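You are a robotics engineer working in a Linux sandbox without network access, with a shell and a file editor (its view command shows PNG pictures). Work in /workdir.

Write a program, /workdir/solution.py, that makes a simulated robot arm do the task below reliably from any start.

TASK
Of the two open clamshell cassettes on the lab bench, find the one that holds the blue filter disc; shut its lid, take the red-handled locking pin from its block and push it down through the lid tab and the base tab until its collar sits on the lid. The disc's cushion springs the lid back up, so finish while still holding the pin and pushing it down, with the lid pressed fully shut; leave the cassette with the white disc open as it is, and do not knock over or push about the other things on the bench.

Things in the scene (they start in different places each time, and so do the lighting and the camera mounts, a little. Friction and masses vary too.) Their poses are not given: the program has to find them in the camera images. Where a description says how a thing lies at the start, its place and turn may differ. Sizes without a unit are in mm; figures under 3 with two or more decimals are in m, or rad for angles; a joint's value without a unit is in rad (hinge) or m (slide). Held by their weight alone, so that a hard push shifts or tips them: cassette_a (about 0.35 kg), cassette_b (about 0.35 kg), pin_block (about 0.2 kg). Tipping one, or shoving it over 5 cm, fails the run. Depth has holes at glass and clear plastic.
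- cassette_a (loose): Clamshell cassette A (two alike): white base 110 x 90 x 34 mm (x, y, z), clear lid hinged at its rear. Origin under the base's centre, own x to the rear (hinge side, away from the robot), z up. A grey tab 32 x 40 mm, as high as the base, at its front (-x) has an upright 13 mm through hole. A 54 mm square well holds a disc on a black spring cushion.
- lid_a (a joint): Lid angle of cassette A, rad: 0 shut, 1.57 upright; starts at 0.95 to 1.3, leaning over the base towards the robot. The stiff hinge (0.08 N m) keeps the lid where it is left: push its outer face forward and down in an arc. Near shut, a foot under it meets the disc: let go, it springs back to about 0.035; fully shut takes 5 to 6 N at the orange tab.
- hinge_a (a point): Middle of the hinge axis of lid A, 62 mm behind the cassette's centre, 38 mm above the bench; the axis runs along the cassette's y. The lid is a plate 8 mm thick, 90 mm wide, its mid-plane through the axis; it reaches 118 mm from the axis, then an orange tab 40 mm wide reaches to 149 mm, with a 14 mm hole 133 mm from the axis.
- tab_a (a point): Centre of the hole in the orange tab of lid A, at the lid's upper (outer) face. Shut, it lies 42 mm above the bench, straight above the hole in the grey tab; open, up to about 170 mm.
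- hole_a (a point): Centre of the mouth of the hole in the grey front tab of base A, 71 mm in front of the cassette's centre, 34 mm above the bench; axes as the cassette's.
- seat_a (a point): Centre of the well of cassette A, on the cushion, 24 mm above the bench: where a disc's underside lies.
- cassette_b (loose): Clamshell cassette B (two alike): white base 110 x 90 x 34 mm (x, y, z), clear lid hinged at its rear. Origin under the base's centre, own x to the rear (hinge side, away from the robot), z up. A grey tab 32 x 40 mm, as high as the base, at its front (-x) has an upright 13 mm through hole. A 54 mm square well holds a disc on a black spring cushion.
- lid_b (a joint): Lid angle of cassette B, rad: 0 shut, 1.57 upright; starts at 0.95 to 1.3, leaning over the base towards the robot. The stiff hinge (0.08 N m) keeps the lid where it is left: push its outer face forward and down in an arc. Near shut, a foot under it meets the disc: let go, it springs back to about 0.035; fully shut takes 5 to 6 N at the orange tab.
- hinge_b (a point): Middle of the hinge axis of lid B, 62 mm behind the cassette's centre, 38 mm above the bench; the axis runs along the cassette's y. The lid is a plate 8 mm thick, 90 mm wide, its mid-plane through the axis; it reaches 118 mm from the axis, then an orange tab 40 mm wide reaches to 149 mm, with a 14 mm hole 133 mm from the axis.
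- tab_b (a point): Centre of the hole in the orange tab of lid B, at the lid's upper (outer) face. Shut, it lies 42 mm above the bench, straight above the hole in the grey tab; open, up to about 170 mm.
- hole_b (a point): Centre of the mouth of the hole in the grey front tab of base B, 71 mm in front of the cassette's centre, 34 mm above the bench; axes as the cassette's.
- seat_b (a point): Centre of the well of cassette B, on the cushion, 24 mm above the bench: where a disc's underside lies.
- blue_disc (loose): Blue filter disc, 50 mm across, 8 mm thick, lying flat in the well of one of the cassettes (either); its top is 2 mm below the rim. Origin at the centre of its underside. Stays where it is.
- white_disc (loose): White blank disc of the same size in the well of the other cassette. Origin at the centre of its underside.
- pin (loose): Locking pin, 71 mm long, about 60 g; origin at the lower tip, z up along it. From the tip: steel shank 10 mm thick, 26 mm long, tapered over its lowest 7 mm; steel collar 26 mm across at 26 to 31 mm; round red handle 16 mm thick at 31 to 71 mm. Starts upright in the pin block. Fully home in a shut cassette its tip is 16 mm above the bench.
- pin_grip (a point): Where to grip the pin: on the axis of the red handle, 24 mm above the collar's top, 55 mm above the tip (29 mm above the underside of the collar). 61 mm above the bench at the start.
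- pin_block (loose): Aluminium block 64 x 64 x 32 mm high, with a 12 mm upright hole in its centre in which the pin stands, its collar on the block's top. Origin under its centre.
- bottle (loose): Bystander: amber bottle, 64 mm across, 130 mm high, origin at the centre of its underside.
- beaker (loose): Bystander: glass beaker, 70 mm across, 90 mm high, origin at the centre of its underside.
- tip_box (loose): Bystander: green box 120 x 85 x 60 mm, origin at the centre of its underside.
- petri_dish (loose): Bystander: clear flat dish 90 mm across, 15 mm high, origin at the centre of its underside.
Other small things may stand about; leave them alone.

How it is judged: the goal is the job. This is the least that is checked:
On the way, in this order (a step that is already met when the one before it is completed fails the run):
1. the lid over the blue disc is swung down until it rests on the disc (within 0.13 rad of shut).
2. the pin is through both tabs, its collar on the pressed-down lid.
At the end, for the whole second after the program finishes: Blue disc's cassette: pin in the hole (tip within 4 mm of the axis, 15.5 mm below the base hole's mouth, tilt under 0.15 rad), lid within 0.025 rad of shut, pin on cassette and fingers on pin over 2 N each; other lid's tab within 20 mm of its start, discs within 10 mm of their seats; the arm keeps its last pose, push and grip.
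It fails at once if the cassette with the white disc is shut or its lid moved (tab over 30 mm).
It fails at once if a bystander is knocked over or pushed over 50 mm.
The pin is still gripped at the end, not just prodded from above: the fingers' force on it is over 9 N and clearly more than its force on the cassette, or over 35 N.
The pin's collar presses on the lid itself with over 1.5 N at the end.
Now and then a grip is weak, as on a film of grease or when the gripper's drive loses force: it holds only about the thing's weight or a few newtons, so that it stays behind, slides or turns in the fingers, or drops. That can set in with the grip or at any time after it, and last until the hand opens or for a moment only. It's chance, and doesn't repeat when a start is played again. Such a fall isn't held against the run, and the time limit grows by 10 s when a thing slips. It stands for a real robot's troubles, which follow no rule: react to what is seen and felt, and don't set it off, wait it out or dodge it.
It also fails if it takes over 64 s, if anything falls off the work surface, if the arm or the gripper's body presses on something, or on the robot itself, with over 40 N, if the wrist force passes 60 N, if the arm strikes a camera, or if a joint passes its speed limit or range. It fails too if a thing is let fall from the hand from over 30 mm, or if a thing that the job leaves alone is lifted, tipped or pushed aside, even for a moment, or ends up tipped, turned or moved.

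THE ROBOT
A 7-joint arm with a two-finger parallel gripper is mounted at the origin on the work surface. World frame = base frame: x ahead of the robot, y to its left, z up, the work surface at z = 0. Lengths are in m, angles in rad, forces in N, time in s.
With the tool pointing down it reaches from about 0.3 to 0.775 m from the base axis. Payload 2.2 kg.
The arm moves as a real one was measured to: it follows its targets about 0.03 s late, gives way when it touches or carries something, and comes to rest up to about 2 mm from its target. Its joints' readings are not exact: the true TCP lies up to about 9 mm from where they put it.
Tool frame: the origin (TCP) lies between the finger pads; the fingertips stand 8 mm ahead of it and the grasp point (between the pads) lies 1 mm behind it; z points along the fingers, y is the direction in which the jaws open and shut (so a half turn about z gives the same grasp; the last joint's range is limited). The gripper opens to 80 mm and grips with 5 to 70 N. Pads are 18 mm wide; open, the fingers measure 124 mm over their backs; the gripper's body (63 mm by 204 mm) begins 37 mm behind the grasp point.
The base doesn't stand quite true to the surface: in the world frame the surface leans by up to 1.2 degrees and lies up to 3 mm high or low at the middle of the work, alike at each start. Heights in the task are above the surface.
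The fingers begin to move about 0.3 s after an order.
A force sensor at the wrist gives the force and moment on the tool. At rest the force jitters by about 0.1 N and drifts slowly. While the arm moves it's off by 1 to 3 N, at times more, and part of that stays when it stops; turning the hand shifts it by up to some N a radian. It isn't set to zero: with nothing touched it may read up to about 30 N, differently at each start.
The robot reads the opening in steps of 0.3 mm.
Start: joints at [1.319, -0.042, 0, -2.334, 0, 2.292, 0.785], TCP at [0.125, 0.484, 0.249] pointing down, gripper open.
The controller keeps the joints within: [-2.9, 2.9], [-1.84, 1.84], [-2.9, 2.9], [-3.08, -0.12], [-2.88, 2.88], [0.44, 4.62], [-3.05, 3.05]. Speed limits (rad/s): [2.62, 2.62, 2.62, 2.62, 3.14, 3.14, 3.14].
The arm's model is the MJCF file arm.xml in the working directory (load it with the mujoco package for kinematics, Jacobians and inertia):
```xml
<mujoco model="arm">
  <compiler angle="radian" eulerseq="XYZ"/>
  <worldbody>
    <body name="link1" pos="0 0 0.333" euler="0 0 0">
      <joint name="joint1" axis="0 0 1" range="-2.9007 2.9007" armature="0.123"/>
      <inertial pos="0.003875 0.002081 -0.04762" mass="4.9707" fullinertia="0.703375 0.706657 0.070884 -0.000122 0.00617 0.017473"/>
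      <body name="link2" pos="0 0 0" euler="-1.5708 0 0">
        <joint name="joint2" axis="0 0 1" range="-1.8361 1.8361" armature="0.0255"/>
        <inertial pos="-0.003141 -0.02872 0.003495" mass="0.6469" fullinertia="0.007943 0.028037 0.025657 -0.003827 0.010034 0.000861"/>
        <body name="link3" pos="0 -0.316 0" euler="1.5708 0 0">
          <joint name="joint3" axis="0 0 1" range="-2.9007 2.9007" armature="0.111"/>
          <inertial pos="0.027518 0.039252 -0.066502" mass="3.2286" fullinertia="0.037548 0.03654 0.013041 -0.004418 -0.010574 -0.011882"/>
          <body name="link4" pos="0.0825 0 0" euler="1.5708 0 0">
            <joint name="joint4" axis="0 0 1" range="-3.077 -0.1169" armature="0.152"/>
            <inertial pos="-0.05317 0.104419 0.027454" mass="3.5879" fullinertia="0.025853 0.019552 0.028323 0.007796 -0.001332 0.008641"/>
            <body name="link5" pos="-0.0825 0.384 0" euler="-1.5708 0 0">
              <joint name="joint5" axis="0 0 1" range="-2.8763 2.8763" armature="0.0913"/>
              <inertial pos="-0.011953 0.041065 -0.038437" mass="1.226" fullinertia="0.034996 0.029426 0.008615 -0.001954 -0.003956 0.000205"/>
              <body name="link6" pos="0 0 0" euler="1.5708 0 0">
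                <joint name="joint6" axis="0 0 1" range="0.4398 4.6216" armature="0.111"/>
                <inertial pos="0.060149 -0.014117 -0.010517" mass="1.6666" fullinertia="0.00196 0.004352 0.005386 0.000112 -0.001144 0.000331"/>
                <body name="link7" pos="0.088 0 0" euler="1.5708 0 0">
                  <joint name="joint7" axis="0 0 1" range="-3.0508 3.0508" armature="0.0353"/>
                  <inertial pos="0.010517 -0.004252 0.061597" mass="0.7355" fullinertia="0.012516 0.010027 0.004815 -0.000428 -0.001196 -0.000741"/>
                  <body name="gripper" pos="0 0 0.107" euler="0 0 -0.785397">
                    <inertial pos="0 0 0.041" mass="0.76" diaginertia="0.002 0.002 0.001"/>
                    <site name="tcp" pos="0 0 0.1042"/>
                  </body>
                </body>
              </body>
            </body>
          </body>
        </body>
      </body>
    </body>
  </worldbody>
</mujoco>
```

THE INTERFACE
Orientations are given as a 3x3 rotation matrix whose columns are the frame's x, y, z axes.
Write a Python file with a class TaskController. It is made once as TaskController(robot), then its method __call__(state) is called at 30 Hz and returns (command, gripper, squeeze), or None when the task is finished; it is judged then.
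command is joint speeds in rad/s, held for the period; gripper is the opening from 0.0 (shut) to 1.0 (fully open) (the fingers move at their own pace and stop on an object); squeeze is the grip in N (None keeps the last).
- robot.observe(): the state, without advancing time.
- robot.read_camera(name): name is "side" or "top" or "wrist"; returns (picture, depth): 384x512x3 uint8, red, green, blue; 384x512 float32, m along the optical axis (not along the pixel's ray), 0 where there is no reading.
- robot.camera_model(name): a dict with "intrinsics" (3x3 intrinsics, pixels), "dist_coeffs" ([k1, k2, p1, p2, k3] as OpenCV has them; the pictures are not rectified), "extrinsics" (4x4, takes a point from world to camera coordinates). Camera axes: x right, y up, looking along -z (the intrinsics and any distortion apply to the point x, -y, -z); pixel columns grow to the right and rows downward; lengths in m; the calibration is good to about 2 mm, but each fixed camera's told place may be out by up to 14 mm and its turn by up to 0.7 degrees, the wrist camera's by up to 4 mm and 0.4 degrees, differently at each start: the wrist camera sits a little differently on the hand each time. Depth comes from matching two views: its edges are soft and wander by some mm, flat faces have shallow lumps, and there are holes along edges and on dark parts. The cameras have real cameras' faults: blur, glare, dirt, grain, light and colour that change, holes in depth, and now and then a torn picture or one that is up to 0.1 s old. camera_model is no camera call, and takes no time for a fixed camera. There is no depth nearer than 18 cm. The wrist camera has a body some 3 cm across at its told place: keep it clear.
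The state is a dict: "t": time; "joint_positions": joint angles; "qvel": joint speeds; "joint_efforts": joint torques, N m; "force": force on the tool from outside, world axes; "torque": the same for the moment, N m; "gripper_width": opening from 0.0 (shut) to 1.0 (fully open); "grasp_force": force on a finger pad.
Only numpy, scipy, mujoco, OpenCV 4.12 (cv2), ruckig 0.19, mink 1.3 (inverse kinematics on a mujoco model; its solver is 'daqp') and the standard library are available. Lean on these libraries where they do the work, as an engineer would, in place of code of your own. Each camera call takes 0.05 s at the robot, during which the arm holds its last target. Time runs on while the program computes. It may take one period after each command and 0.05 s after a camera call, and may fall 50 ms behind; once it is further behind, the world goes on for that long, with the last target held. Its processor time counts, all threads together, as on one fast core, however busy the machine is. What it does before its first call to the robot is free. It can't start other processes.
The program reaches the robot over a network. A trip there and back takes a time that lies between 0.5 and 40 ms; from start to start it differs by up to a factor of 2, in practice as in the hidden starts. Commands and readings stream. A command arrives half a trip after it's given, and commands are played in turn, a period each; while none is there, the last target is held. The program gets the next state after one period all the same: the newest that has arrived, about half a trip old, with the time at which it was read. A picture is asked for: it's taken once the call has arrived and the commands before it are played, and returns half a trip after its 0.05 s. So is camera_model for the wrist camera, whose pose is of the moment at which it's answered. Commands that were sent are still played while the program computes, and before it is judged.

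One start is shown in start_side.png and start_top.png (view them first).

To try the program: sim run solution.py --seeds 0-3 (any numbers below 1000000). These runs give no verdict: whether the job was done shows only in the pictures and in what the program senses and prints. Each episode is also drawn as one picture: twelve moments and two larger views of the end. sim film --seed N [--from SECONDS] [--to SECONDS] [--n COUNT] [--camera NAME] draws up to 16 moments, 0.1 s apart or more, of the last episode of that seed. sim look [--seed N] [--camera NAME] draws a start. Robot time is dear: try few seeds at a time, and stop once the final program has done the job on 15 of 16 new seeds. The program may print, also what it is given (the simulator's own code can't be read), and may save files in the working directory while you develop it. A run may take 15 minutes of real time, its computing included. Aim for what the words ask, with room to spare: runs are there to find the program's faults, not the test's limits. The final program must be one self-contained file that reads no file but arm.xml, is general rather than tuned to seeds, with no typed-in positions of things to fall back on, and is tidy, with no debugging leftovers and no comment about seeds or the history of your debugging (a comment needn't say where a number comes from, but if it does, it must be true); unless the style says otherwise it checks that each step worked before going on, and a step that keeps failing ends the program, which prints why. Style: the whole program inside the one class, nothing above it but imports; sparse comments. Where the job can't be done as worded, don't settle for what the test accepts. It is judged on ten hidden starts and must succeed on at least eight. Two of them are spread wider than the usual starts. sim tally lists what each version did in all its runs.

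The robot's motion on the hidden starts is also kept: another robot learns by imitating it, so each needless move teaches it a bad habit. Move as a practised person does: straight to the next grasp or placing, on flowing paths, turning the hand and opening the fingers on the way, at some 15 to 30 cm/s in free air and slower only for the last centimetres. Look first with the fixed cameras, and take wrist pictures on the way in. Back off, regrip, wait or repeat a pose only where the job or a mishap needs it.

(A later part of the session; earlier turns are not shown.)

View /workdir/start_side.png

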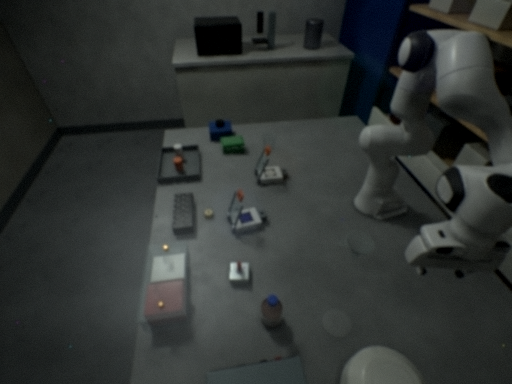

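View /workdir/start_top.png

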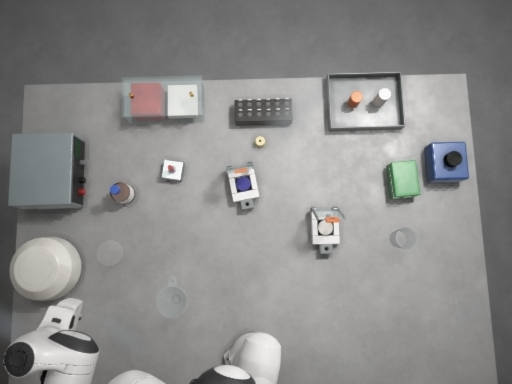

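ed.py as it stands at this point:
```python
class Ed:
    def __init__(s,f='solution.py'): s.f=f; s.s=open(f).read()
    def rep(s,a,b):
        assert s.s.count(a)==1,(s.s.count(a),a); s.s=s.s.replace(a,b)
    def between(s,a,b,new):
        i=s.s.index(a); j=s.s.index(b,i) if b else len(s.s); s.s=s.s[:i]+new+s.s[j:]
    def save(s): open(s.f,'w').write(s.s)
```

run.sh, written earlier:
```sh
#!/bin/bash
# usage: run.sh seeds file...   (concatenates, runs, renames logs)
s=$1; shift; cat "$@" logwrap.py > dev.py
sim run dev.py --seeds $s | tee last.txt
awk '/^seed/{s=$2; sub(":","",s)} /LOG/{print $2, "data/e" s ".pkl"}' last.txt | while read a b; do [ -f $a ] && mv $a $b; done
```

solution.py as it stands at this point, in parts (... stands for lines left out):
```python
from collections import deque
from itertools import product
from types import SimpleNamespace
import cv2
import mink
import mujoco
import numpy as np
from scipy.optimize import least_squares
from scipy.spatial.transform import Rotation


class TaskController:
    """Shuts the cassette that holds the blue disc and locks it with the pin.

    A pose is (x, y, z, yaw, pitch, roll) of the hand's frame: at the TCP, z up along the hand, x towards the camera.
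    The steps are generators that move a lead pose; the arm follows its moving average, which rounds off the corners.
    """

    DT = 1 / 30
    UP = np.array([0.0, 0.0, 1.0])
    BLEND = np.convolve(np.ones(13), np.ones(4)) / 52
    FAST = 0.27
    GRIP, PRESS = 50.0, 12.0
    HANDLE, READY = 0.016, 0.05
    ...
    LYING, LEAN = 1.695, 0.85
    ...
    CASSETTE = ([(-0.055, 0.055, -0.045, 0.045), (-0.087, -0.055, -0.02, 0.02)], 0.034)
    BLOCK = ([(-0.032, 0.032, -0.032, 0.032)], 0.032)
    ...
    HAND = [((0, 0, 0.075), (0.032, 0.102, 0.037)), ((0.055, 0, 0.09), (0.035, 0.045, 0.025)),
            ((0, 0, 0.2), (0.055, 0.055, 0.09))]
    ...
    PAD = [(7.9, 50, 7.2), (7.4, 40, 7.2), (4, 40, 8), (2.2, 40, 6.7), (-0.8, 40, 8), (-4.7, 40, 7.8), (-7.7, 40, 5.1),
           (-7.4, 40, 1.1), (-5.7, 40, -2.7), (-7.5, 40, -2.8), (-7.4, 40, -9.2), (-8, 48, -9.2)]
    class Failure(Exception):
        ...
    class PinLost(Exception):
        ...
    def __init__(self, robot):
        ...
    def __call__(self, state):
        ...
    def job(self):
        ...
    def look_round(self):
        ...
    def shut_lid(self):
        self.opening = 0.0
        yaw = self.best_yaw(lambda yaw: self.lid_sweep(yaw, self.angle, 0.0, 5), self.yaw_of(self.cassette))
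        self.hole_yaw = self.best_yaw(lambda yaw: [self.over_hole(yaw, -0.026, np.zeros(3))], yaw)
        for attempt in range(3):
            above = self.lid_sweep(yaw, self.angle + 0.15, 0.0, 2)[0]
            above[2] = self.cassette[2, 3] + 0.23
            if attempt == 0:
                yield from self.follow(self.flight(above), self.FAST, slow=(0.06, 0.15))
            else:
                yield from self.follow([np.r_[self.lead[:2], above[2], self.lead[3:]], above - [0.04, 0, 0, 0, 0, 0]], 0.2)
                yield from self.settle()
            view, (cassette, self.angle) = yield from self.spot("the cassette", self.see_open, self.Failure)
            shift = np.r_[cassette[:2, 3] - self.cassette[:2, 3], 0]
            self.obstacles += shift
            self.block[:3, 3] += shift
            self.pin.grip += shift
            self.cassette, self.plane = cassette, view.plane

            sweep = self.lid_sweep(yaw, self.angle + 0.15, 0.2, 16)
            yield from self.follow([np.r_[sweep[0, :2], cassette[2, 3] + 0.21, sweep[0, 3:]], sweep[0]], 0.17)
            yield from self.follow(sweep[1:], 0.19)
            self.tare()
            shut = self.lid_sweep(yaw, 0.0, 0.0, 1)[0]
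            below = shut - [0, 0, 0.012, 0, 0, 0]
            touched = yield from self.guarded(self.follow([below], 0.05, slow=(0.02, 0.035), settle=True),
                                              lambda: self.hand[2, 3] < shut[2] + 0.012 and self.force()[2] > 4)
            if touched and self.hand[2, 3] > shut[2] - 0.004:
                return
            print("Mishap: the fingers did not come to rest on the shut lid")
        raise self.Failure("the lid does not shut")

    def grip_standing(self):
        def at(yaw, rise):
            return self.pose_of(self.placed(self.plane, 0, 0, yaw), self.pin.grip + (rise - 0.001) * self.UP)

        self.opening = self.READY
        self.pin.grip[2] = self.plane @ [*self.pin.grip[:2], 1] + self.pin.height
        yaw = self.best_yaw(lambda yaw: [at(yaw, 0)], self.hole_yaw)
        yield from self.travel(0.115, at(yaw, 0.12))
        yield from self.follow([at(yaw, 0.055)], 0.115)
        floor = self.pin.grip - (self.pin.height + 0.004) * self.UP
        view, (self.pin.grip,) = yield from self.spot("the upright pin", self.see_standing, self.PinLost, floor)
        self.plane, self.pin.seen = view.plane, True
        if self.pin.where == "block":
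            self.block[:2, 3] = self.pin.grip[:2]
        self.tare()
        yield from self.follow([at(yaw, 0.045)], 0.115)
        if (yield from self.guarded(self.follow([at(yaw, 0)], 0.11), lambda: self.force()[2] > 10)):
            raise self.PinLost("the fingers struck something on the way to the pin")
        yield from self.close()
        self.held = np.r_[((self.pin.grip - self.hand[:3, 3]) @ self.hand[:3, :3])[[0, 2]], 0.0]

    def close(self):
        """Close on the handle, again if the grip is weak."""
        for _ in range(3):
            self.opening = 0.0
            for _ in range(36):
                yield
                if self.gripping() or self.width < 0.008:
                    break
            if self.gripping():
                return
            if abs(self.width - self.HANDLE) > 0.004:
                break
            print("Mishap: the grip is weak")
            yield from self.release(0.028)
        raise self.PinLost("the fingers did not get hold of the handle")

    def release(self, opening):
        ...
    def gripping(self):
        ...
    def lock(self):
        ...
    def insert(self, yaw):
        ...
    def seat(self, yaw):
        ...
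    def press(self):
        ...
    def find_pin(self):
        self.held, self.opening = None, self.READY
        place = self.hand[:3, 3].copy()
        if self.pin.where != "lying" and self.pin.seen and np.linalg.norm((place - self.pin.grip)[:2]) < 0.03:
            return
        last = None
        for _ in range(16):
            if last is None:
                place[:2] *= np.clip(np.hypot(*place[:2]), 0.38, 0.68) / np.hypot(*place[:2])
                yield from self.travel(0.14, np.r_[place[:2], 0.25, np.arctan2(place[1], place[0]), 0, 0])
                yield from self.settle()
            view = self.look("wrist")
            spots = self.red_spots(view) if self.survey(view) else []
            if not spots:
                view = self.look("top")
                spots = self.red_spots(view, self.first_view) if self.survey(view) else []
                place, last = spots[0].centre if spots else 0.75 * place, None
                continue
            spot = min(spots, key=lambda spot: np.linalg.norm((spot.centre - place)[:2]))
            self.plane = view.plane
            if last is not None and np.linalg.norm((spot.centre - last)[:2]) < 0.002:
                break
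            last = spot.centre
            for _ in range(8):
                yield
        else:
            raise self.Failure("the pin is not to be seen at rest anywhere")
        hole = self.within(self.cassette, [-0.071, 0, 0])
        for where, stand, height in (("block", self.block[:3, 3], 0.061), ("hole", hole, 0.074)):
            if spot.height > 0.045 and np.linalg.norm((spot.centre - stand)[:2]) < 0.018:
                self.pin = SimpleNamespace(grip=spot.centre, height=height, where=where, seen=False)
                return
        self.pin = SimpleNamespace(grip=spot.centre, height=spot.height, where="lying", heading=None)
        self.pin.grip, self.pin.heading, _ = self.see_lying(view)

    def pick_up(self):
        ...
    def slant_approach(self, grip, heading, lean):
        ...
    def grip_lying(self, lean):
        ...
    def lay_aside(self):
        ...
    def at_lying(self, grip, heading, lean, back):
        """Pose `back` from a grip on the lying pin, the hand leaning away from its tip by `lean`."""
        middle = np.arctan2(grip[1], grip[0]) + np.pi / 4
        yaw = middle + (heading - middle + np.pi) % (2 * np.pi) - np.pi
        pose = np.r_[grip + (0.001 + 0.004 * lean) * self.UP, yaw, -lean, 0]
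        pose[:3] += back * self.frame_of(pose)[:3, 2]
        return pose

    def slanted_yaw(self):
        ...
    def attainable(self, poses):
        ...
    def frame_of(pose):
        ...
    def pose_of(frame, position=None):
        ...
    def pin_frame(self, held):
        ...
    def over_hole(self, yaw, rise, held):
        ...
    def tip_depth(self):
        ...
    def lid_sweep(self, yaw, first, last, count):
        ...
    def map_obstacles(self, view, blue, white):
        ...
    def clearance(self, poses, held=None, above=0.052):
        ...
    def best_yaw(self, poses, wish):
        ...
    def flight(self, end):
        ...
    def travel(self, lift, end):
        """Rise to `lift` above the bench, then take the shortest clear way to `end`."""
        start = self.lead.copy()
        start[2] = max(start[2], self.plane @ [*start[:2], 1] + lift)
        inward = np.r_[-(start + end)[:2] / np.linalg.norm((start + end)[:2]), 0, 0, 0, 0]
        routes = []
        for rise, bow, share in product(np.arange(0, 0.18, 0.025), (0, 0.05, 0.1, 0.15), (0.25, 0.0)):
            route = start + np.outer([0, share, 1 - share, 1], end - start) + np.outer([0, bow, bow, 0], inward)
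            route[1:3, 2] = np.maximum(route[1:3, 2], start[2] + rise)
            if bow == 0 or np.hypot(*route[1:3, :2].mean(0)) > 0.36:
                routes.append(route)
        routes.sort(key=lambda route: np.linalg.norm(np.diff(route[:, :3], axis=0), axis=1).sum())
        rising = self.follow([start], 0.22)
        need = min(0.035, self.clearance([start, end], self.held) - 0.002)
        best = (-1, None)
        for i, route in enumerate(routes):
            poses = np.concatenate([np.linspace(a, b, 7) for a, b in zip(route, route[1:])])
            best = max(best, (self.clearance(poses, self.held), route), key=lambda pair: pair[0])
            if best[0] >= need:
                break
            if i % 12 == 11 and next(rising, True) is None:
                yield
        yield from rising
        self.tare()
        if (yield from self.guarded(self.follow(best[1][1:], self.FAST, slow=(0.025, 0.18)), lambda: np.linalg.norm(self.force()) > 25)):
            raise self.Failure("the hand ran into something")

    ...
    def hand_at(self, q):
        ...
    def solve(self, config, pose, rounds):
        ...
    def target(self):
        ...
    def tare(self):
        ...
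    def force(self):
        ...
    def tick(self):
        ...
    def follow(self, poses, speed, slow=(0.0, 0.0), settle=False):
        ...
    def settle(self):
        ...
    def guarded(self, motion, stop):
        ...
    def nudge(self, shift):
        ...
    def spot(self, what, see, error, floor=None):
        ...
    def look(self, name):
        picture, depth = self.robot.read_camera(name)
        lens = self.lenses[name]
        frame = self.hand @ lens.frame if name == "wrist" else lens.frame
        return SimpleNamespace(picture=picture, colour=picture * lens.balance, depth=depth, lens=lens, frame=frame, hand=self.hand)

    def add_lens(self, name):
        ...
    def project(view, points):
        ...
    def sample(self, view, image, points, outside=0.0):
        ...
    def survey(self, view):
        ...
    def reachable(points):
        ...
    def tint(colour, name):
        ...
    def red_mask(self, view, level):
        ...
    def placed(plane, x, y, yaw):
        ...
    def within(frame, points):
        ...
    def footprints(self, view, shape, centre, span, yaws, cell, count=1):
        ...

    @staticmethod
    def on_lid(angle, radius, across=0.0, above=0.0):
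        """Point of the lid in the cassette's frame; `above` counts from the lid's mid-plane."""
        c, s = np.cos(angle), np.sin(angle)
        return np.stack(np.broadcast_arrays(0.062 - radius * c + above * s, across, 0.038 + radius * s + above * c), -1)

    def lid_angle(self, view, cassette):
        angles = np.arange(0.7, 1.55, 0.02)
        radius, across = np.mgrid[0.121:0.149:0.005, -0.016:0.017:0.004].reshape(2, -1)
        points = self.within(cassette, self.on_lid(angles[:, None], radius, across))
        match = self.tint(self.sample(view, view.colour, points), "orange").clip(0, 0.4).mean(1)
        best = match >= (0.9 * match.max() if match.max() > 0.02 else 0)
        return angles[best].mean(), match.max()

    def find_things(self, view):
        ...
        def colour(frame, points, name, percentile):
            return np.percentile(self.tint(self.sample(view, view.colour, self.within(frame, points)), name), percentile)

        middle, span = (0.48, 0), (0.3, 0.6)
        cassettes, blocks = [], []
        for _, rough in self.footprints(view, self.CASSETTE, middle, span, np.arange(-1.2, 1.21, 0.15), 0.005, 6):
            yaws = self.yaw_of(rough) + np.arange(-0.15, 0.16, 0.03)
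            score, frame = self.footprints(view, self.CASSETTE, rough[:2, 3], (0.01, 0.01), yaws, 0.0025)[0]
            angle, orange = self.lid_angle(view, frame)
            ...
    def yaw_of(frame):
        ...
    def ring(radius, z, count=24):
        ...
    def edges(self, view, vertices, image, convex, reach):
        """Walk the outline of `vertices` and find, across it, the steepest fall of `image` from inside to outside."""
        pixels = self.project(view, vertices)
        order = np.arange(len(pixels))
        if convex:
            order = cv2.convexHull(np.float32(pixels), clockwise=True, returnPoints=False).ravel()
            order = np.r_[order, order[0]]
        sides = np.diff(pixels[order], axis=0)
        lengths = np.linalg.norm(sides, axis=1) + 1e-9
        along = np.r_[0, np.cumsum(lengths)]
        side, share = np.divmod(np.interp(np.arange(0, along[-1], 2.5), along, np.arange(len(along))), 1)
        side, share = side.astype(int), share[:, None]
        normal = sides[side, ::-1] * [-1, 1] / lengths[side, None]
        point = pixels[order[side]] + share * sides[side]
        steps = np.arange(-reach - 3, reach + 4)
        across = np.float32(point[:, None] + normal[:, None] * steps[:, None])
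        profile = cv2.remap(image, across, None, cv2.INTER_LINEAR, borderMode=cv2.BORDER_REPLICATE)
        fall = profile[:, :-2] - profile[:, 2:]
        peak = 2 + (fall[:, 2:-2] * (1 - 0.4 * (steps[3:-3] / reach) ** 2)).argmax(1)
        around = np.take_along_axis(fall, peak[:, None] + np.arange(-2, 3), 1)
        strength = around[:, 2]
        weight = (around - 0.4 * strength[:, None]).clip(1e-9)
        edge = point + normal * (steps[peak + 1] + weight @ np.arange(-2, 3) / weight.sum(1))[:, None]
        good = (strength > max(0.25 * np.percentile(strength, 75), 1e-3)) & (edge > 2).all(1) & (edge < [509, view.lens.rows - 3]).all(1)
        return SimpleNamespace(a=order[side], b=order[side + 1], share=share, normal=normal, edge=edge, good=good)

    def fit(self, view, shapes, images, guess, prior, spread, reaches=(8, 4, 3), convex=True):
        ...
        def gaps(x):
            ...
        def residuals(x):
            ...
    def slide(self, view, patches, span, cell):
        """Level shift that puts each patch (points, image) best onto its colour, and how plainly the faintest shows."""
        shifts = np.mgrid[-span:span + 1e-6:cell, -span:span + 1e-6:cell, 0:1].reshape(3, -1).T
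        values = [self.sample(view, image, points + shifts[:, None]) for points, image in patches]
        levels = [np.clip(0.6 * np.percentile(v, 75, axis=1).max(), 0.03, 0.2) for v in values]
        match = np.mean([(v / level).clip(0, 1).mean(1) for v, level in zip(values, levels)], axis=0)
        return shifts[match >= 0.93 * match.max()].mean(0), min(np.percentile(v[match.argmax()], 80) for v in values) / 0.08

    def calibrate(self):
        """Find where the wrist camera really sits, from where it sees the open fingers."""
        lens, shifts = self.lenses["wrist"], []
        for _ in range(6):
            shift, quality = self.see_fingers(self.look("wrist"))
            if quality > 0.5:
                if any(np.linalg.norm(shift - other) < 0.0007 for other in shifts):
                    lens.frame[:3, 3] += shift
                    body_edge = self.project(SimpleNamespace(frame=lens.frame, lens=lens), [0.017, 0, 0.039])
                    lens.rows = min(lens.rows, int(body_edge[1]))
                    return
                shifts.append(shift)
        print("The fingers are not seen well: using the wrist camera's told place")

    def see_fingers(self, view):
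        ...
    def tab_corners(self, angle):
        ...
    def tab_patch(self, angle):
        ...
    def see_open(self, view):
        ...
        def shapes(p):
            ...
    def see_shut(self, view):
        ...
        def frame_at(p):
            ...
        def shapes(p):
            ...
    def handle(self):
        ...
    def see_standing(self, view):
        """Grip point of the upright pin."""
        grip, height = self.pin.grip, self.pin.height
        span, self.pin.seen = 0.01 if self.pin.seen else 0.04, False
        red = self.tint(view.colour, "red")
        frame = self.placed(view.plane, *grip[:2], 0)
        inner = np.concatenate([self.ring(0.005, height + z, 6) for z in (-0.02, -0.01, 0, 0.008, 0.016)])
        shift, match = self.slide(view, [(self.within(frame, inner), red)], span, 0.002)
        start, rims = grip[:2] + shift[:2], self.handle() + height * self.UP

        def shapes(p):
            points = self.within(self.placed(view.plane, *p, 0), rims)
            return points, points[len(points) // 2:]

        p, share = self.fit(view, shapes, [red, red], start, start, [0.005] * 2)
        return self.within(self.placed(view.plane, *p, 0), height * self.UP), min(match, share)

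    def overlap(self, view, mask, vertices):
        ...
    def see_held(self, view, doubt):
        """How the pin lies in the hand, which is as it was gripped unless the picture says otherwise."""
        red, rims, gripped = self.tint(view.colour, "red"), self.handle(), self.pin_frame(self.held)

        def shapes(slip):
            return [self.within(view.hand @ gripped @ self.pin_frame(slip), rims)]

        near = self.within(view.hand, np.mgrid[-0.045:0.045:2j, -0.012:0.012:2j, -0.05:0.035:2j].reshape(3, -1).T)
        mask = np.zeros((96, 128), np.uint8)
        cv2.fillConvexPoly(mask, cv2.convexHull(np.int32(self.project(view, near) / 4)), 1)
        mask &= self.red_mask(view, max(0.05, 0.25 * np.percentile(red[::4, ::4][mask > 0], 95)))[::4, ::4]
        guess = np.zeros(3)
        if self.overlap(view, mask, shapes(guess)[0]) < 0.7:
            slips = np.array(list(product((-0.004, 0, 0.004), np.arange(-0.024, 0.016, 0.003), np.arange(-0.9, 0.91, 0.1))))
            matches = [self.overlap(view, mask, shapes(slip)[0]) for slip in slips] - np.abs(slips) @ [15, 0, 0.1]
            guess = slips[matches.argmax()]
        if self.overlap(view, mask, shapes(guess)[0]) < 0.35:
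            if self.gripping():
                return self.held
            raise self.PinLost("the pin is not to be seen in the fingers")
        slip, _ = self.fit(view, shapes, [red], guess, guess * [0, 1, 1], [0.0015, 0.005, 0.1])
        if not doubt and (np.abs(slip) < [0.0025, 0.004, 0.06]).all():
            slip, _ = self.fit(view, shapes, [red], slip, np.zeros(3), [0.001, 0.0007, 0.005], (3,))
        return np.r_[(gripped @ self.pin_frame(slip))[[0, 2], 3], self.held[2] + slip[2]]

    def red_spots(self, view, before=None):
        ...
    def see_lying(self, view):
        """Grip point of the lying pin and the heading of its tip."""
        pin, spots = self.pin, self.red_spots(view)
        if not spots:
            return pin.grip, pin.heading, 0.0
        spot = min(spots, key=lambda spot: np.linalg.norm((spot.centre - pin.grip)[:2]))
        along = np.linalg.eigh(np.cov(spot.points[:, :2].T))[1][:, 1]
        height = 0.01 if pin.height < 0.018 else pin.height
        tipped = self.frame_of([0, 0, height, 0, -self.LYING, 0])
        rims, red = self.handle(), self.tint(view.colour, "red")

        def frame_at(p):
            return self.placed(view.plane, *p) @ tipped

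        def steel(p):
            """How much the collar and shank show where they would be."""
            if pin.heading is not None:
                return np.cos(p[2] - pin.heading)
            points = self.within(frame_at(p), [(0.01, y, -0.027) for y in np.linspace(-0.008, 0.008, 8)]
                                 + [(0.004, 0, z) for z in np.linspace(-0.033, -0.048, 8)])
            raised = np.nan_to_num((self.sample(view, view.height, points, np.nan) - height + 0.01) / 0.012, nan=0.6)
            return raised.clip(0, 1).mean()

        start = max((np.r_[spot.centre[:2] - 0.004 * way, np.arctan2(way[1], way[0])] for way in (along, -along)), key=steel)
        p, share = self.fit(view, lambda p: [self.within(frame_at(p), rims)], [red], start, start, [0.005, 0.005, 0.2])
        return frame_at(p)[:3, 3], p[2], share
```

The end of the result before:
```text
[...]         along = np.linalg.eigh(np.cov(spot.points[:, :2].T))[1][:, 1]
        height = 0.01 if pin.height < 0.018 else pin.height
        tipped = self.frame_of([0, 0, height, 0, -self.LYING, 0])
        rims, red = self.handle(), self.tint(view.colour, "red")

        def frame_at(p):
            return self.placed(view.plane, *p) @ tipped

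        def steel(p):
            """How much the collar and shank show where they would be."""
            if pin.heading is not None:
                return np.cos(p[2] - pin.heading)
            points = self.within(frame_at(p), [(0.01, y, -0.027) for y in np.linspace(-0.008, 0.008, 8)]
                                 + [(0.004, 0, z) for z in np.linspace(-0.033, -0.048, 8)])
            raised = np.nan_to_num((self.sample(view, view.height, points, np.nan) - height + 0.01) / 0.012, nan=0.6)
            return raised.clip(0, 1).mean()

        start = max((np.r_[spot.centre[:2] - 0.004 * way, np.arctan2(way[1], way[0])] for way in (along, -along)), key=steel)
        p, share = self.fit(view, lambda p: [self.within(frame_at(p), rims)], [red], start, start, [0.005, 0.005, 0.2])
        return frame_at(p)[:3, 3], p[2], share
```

```bash
cd /workdir; python - <<'E'
from ed import Ed
e=Ed()
e.rep('''            if self.gripping():
                return self.held
            raise self.PinLost("the pin is not to be seen in the fingers")
''','''            return self.held
''')
e.rep('''        yaw = middle + (heading - middle + np.pi) % (2 * np.pi) - np.pi
''','''        yaw = np.clip(heading, middle - 2.9, middle + 2.9)
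''')
e.rep('''        return frame_at(p)[:3, 3], p[2], share''','''        near = np.arctan2(p[1], p[0]) + np.pi / 4 if pin.heading is None else pin.heading
        return frame_at(p)[:3, 3], near + (p[2] - near + np.pi) % (2 * np.pi) - np.pi, share''')
e.rep("shut[2] + 0.012 and","shut[2] + 0.008 and")
e.rep('''                yield from self.settle()
            view, (cassette, self.angle)''','''                yield from self.settle()
                self.angle, orange = self.lid_angle(self.look("wrist"), self.cassette, 0.0)
                if self.angle < 0.1 and orange > 0.05:
                    return
            view, (cassette, self.angle)''')
e.rep("def lid_angle(self, view, cassette):\n        angles = np.arange(0.7,","def lid_angle(self, view, cassette, least):\n        angles = np.arange(least,")
e.rep("self.lid_angle(view, frame)","self.lid_angle(view, frame, 0.7)")
e.rep('''        if (yield from self.guarded(self.follow(best[1][1:], self.FAST, slow=(0.025, 0.18)), lambda: np.linalg.norm(self.force()) > 25)):''',
'''        way = self.follow(best[1][1:], self.FAST, slow=(0.025, 0.18))
        if (yield from self.guarded(way, lambda: np.linalg.norm(self.force()) > 25)):''')
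e.rep("colour=picture * lens.balance, depth=depth, lens=lens, frame=frame, hand=self.hand)","colour=picture * lens.balance, depth=depth,\n                               lens=lens, frame=frame, hand=self.hand)")
e.rep("        good = (strength > max(0.25 * np.percentile(strength, 75), 1e-3)) & (edge > 2).all(1) & (edge < [509, view.lens.rows - 3]).all(1)",
"        good = strength > max(0.25 * np.percentile(strength, 75), 1e-3)\n        good &= ((edge > 2) & (edge < [509, view.lens.rows - 3])).all(1)")
e.rep('''        grip, height = self.pin.grip, self.pin.height
        span, self.pin.seen = 0.01 if self.pin.seen else 0.04, False
''','''        grip, height, span = self.pin.grip, self.pin.height, 0.01 if self.pin.seen else 0.04
''')
e.rep('''        floor = self.pin.grip - (self.pin.height + 0.004) * self.UP
        view, (self.pin.grip,) = yield from self.spot("the upright pin", self.see_standing, self.PinLost, floor)
''','''        floor = self.pin.grip - (self.pin.height + 0.004) * self.UP
        try:
            view, (self.pin.grip,) = yield from self.spot("the upright pin", self.see_standing, self.PinLost, floor)
        except self.PinLost:
            self.pin.seen = False
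            raise
''')
e.rep("x towards the camera.\n","x towards the camera.\n    `held` is how the pin lies in that frame: the x and z of its grip point, and its pitch.\n")
e.save()
e=Ed('logwrap.py')
e.rep("    def calibrate(","""    def shut_lid(s):
        yield from super().shut_lid(); s.note('lid touch dz %.1f'%((s.hand[2,3]-s.lid_sweep(0,0.,0.,1)[0][2])*1e3),s.force().round(1))
    def calibrate(""")
e.save()
E
cat >> inject.py <<'E'
    def lid_sweep(s,yaw,first,last,count):
        p=super().lid_sweep(yaw,first,last,count)
        if MODE=='lid' and count==16 and s.n==0:
            s.n=1; s.u=(abs(s.state['force'][0])*1000)%1
            if s.u<2: p[5:]=p[4]; p[5:,:2]+=0.0; s.stop=True
        return p
    def guarded(s,motion,stop):
        if MODE=='lid' and getattr(s,'stop',0):
            s.stop=False; yield from s.settle(); return False
        if MODE=='lid' and s.n==1:
            s.n=2; yield from super().guarded(motion,stop); return False
        return (yield from super().guarded(motion,stop))
    def insert(s,yaw):
        if MODE=='hole' and not s.done:
            s.done=True; yield from s.follow([s.over_hole(yaw,-.012,s.held)],.06,settle=True); s.opening=.024
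            for _ in range(20): yield
            yield from s.follow([s.lead+[0,0,.045,0,0,0]],.1,settle=True); s.opening=0
            for _ in range(30): yield from s.tick()
        yield from super().insert(yaw)
E
echo "MODE='lid'" > m_lid.py;echo "MODE='hole'" > m_hole.py
./run.sh 23 solution.py m_lid.py inject.py | grep -v -e LOG -e printed -e drawn; ./run.sh 24 solution.py m_hole.py inject.py | grep -v -e LOG -e printed -e drawn; ./run.sh 25-32 solution.py | grep -v -e LOG -e printed -e drawn
```

```text
seed 23: ran (19.6 s, 0.07 s of it while the program computed)
  peaks (forces smoothed over 0.04 s; joint_speed as a share of its limit): {'wrist_N': 10.98, 'joint_speed': 0.39}
    0.00 yaw 0.45 for -0.24 room 31
    2.49 cal [ 0.4  0.3 -4. ] q0.88 open [568. 313.  -0.] d [-15.   8.   3.] yaw -0.26/-0.24 ang 1.25/1.20 q0.72
    Mishap: the fingers did not come to rest on the shut lid
    4.68 cal [ 0.4  0.3 -4. ] q0.88 open [568. 312.  -1.] d [ 0. -1. -0.] yaw -0.24/-0.26 ang 1.04/1.05 q0.85
    Mishap: the fingers did not come to rest on the shut lid
    8.32 lid touch dz 178.3 [ 0.1 -0.  -0.7]
    11.25 pin [ 635. -259.   51.] d [13.3  7.3 -7. ] q0.92 yaw 0.45
    16.17 hole d [0.  0.7 0.2] q0.92 yaw 0.45
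    16.17 held [0.369 1.118 0.   ] fit [0.894 0.294 0.005] q0.60 iou 0.77/0.77 -> [1.263 1.412 0.005]
    18.25 press True depth 27.1->27.7 off [-0.2  0.6] F [-2.4 -1.5 11.4] g50
    18.25 held [1.263 1.412 0.005] fit [1.4   2.927 0.074] q0.52 iou 0.74/0.74 -> [2.677 4.332 0.079]
    Locked: the pin is home and held down.
1 run
seed 24: ran (1.88 s, 0.17 s of it while the program computed)
  peaks (forces smoothed over 0.04 s; joint_speed as a share of its limit): {'wrist_N': 0.05, 'joint_speed': 0.0}
    Giving up: the top camera does not show two cassettes, one blue disc and the pin
1 run
seed 25: ran (12.92 s, 0.06 s of it while the program computed)
  peaks (forces smoothed over 0.04 s; joint_speed as a share of its limit): {'wrist_N': 11.35, 'joint_speed': 0.24}
    3.11 cal [ 1.6 -2.2 -0.8] q0.96 open [547. -49.  -6.] d [ 7. -1.  6.] yaw 0.15/0.18 ang 1.13/1.13 q0.88
    5.00 lid touch dz 2.1 [-2.8  0.7  4.6]
    6.63 pin [487. 122.  59.] d [-0.7  0.   0. ] q0.98 yaw 0.18
    9.65 hole d [-2.1  2.3  0.2] q0.97 yaw 0.18
    9.65 held [0.038 0.742 0.   ] fit [0.412 0.676 0.005] q0.53 iou 0.81/0.81 -> [0.45  1.417 0.005]
    11.57 press True depth 26.6->27.4 off [ 0.  -0.6] F [-2.7  0.2 11.3] g50
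    11.57 held [0.45  1.417 0.005] fit [1.596 2.8   0.07 ] q0.61 iou 0.76/0.76 -> [2.06  4.209 0.075]
    Locked: the pin is home and held down.
seed 26: ran (16.06 s, 0.07 s of it while the program computed)
  peaks (forces smoothed over 0.04 s; joint_speed as a share of its limit): {'wrist_N': 11.4, 'joint_speed': 0.31}
    3.86 cal [ 3.  -0.5 -1.3] q0.98 open [ 614. -199.   -7.] d [19. -4. -4.] yaw -0.23/-0.21 ang 1.29/1.34 q0.82
    5.91 lid touch dz 0.6 [-0.6  1.4  4.2]
    8.54 pin [618. 255.  61.] d [-10.    0.5  -0.8] q0.76 yaw -0.21
    12.56 hole d [ 0.8 -2.2 -0.8] q1.00 yaw -0.21
    12.56 held [0.21 0.91 0.  ] fit [-0.138 -1.062  0.006] q0.60 iou 0.78/0.78 -> [ 0.072 -0.152  0.006]
    14.71 press True depth 27.8->28.7 off [ 0.2 -0.4] F [-2.5  1.6 11.1] g50
    14.71 held [ 0.072 -0.152  0.006] fit [0.74  2.345 0.063] q0.80 iou 0.64/0.67 -> [0.827 2.189 0.069]
    Locked: the pin is home and held down.
seed 27: ran (14.97 s, 0.07 s of it while the program computed)
  peaks (forces smoothed over 0.04 s; joint_speed as a share of its limit): {'wrist_N': 11.43, 'joint_speed': 0.29}
    2.69 cal [-0.2  2.4  0.9] q0.98 open [501. 124.  -2.] d [ -6.  -1. -11.] yaw -0.12/-0.09 ang 1.07/1.10 q0.94
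    4.64 lid touch dz 1.9 [-2.2 -0.4  4.8]
    4.64 yaw -1.20 for -0.09 room 29
    7.38 pin [ 581. -224.   54.] d [-5.   9.1 -3. ] q0.94 yaw -1.20
    11.70 hole d [-4.9  4.6  0.1] q0.91 yaw -0.09
    11.70 held [-0.256  0.805  0.   ] fit [-0.412 -0.775  0.   ] q0.68 iou 0.87/0.87 -> [-0.668  0.031  0.   ]
    13.62 press True depth 26.3->27.3 off [0.5 0.2] F [-2.6 -1.1 11.4] g50
    13.62 held [-0.668  0.031  0.   ] fit [0.504 1.807 0.004] q0.52 iou 0.80/0.80 -> [-0.163  1.838  0.004]
    Locked: the pin is home and held down.
seed 28: ran (15.9 s, 0.07 s of it while the program computed)
  peaks (forces smoothed over 0.04 s; joint_speed as a share of its limit): {'wrist_N': 10.97, 'joint_speed': 0.26}
    3.53 cal [-1.6 -1.7  1.1] q0.96 open [ 585. -198.   -8.] d [  8. -13.  -5.] yaw 0.27/0.30 ang 0.98/1.08 q0.86
    5.45 lid touch dz 2.0 [-1.5  0.9  4.7]
    8.35 pin [482. 294.  62.] d [-6.  -4.2  0.3] q0.90 yaw 0.30
    12.63 hole d [0.6 0.9 0.2] q0.99 yaw 0.30
    12.63 held [0.141 0.8   0.   ] fit [ 0.272 -4.541  0.038] q0.78 iou 0.70/0.70 -> [ 0.413 -3.741  0.038]
    14.55 press True depth 25.2->25.4 off [-0.3 -0.3] F [-2.3  1.9 11.4] g50
    14.55 held [ 0.413 -3.741  0.038] fit [-0.103  0.057  0.003] q0.72 iou 0.80/0.80 -> [ 0.312 -3.68   0.042]
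    Locked: the pin is home and held down.
seed 29: ran (15.22 s, 0.07 s of it while the program computed)
  peaks (forces smoothed over 0.04 s; joint_speed as a share of its limit): {'wrist_N': 11.75, 'joint_speed': 0.27}
    2.92 cal [ 1.8  0.6 -2.3] q0.98 open [609. 151.  -3.] d [-6. -4.  3.] yaw -0.14/-0.12 ang 1.04/1.02 q0.88
    4.78 lid touch dz 2.2 [-2.4 -1.2  5. ]
    7.74 pin [ 395. -287.   52.] d [ 1.2  9.8 -3.3] q0.93 yaw -0.12
    11.96 hole d [-0.2  0.9  0.1] q0.87 yaw -0.12
    11.96 held [0.184 0.841 0.   ] fit [0.344 0.504 0.002] q0.69 iou 0.86/0.86 -> [0.527 1.345 0.002]
    13.88 press True depth 25.9->26.1 off [-0.1  0.3] F [-2.7 -1.4 11.2] g50
    13.88 held [0.527 1.345 0.002] fit [0.361 0.079 0.004] q0.67 iou 0.83/0.83 -> [0.888 1.424 0.006]
    Locked: the pin is home and held down.
seed 30: ran (15.36 s, 0.07 s of it while the program computed)
  peaks (forces smoothed over 0.04 s; joint_speed as a share of its limit): {'wrist_N': 11.34, 'joint_speed': 0.26}
    0.00 yaw -0.30 for 0.09 room 37
    3.96 cal [2.3 0.4 1.3] q0.97 open [ 487. -302.   -9.] d [4. 8. 2.] yaw 0.03/0.09 ang 1.29/1.29 q0.81
    5.94 lid touch dz 2.0 [-2.1  1.   4.5]
    8.28 pin [676.  -5.  56.] d [ 3.1 -0.3 -0.4] q0.90 yaw -0.30
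    12.09 hole d [ 1.  -2.2  0.1] q0.90 yaw -0.30
    12.09 held [0.292 0.976 0.   ] fit [-0.716 -0.292  0.003] q0.56 iou 0.80/0.80 -> [-0.424  0.684  0.003]
    14.01 press True depth 26.3->26.5 off [ 0.1 -0.7] F [-1.3  1.4 11.1] g50
    14.01 held [-0.424  0.684  0.003] fit [0.876 0.539 0.005] q0.44 iou 0.76/0.76 -> [0.454 1.221 0.008]
    Locked: the pin is home and held down.
seed 31: ran (15.7 s, 0.07 s of it while the program computed)
  peaks (forces smoothed over 0.04 s; joint_speed as a share of its limit): {'wrist_N': 10.34, 'joint_speed': 0.25}
    3.69 cal [-2.2  2.8 -0.9] q0.91 open [ 531. -213.   -8.] d [-22.  -3. -17.] yaw -0.05/-0.06 ang 1.15/1.19 q0.63
    5.74 lid touch dz 2.1 [-1.7  0.3  5. ]
    8.47 pin [570. 261.  61.] d [0.5 1.4 4.1] q1.00 yaw -0.06
    12.57 hole d [ 1.  -1.2 -0.6] q0.99 yaw -0.06
    12.57 held [0.215 0.88  0.   ] fit [ 0.201 -4.365  0.016] q0.68 iou 0.66/0.73 -> [ 0.417 -3.485  0.016]
    14.35 press True depth 24.4->24.4 off [ 0.3 -0.4] F [-1.3  1.6 11.3] g50
    14.35 held [ 0.417 -3.485  0.016] fit [-0.346 -0.251  0.005] q0.61 iou 0.79/0.79 -> [ 0.067 -3.731  0.021]
    Locked: the pin is home and held down.
seed 32: ran (13.59 s, 0.07 s of it while the program computed)
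  peaks (forces smoothed over 0.04 s; joint_speed as a share of its limit): {'wrist_N': 12.02, 'joint_speed': 0.32}
    2.42 cal [-0.3 -0.2 -2. ] q0.88 open [485. 231.  -0.] d [  3. -24. -15.] yaw -0.18/-0.18 ang 1.11/1.10 q0.81
    4.47 lid touch dz 1.8 [-1.4 -1.4  4.3]
    6.61 pin [677.  25.  56.] d [-1.8  3.5 -0.3] q0.94 yaw -0.18
    10.19 hole d [-8.6  0.4 -0. ] q0.99 yaw -0.18
    10.19 held [0.11  0.958 0.   ] fit [-0.273 -0.731  0.003] q0.61 iou 0.77/0.77 -> [-0.163  0.226  0.003]
    12.24 press True depth 27.6->28.0 off [0.5 0.4] F [-2.6 -1.7 11.7] g50
    12.24 held [-0.163  0.226  0.003] fit [0.776 1.39  0.002] q0.43 iou 0.77/0.77 -> [0.618 1.614 0.005]
    Locked: the pin is home and held down.
8 run
```

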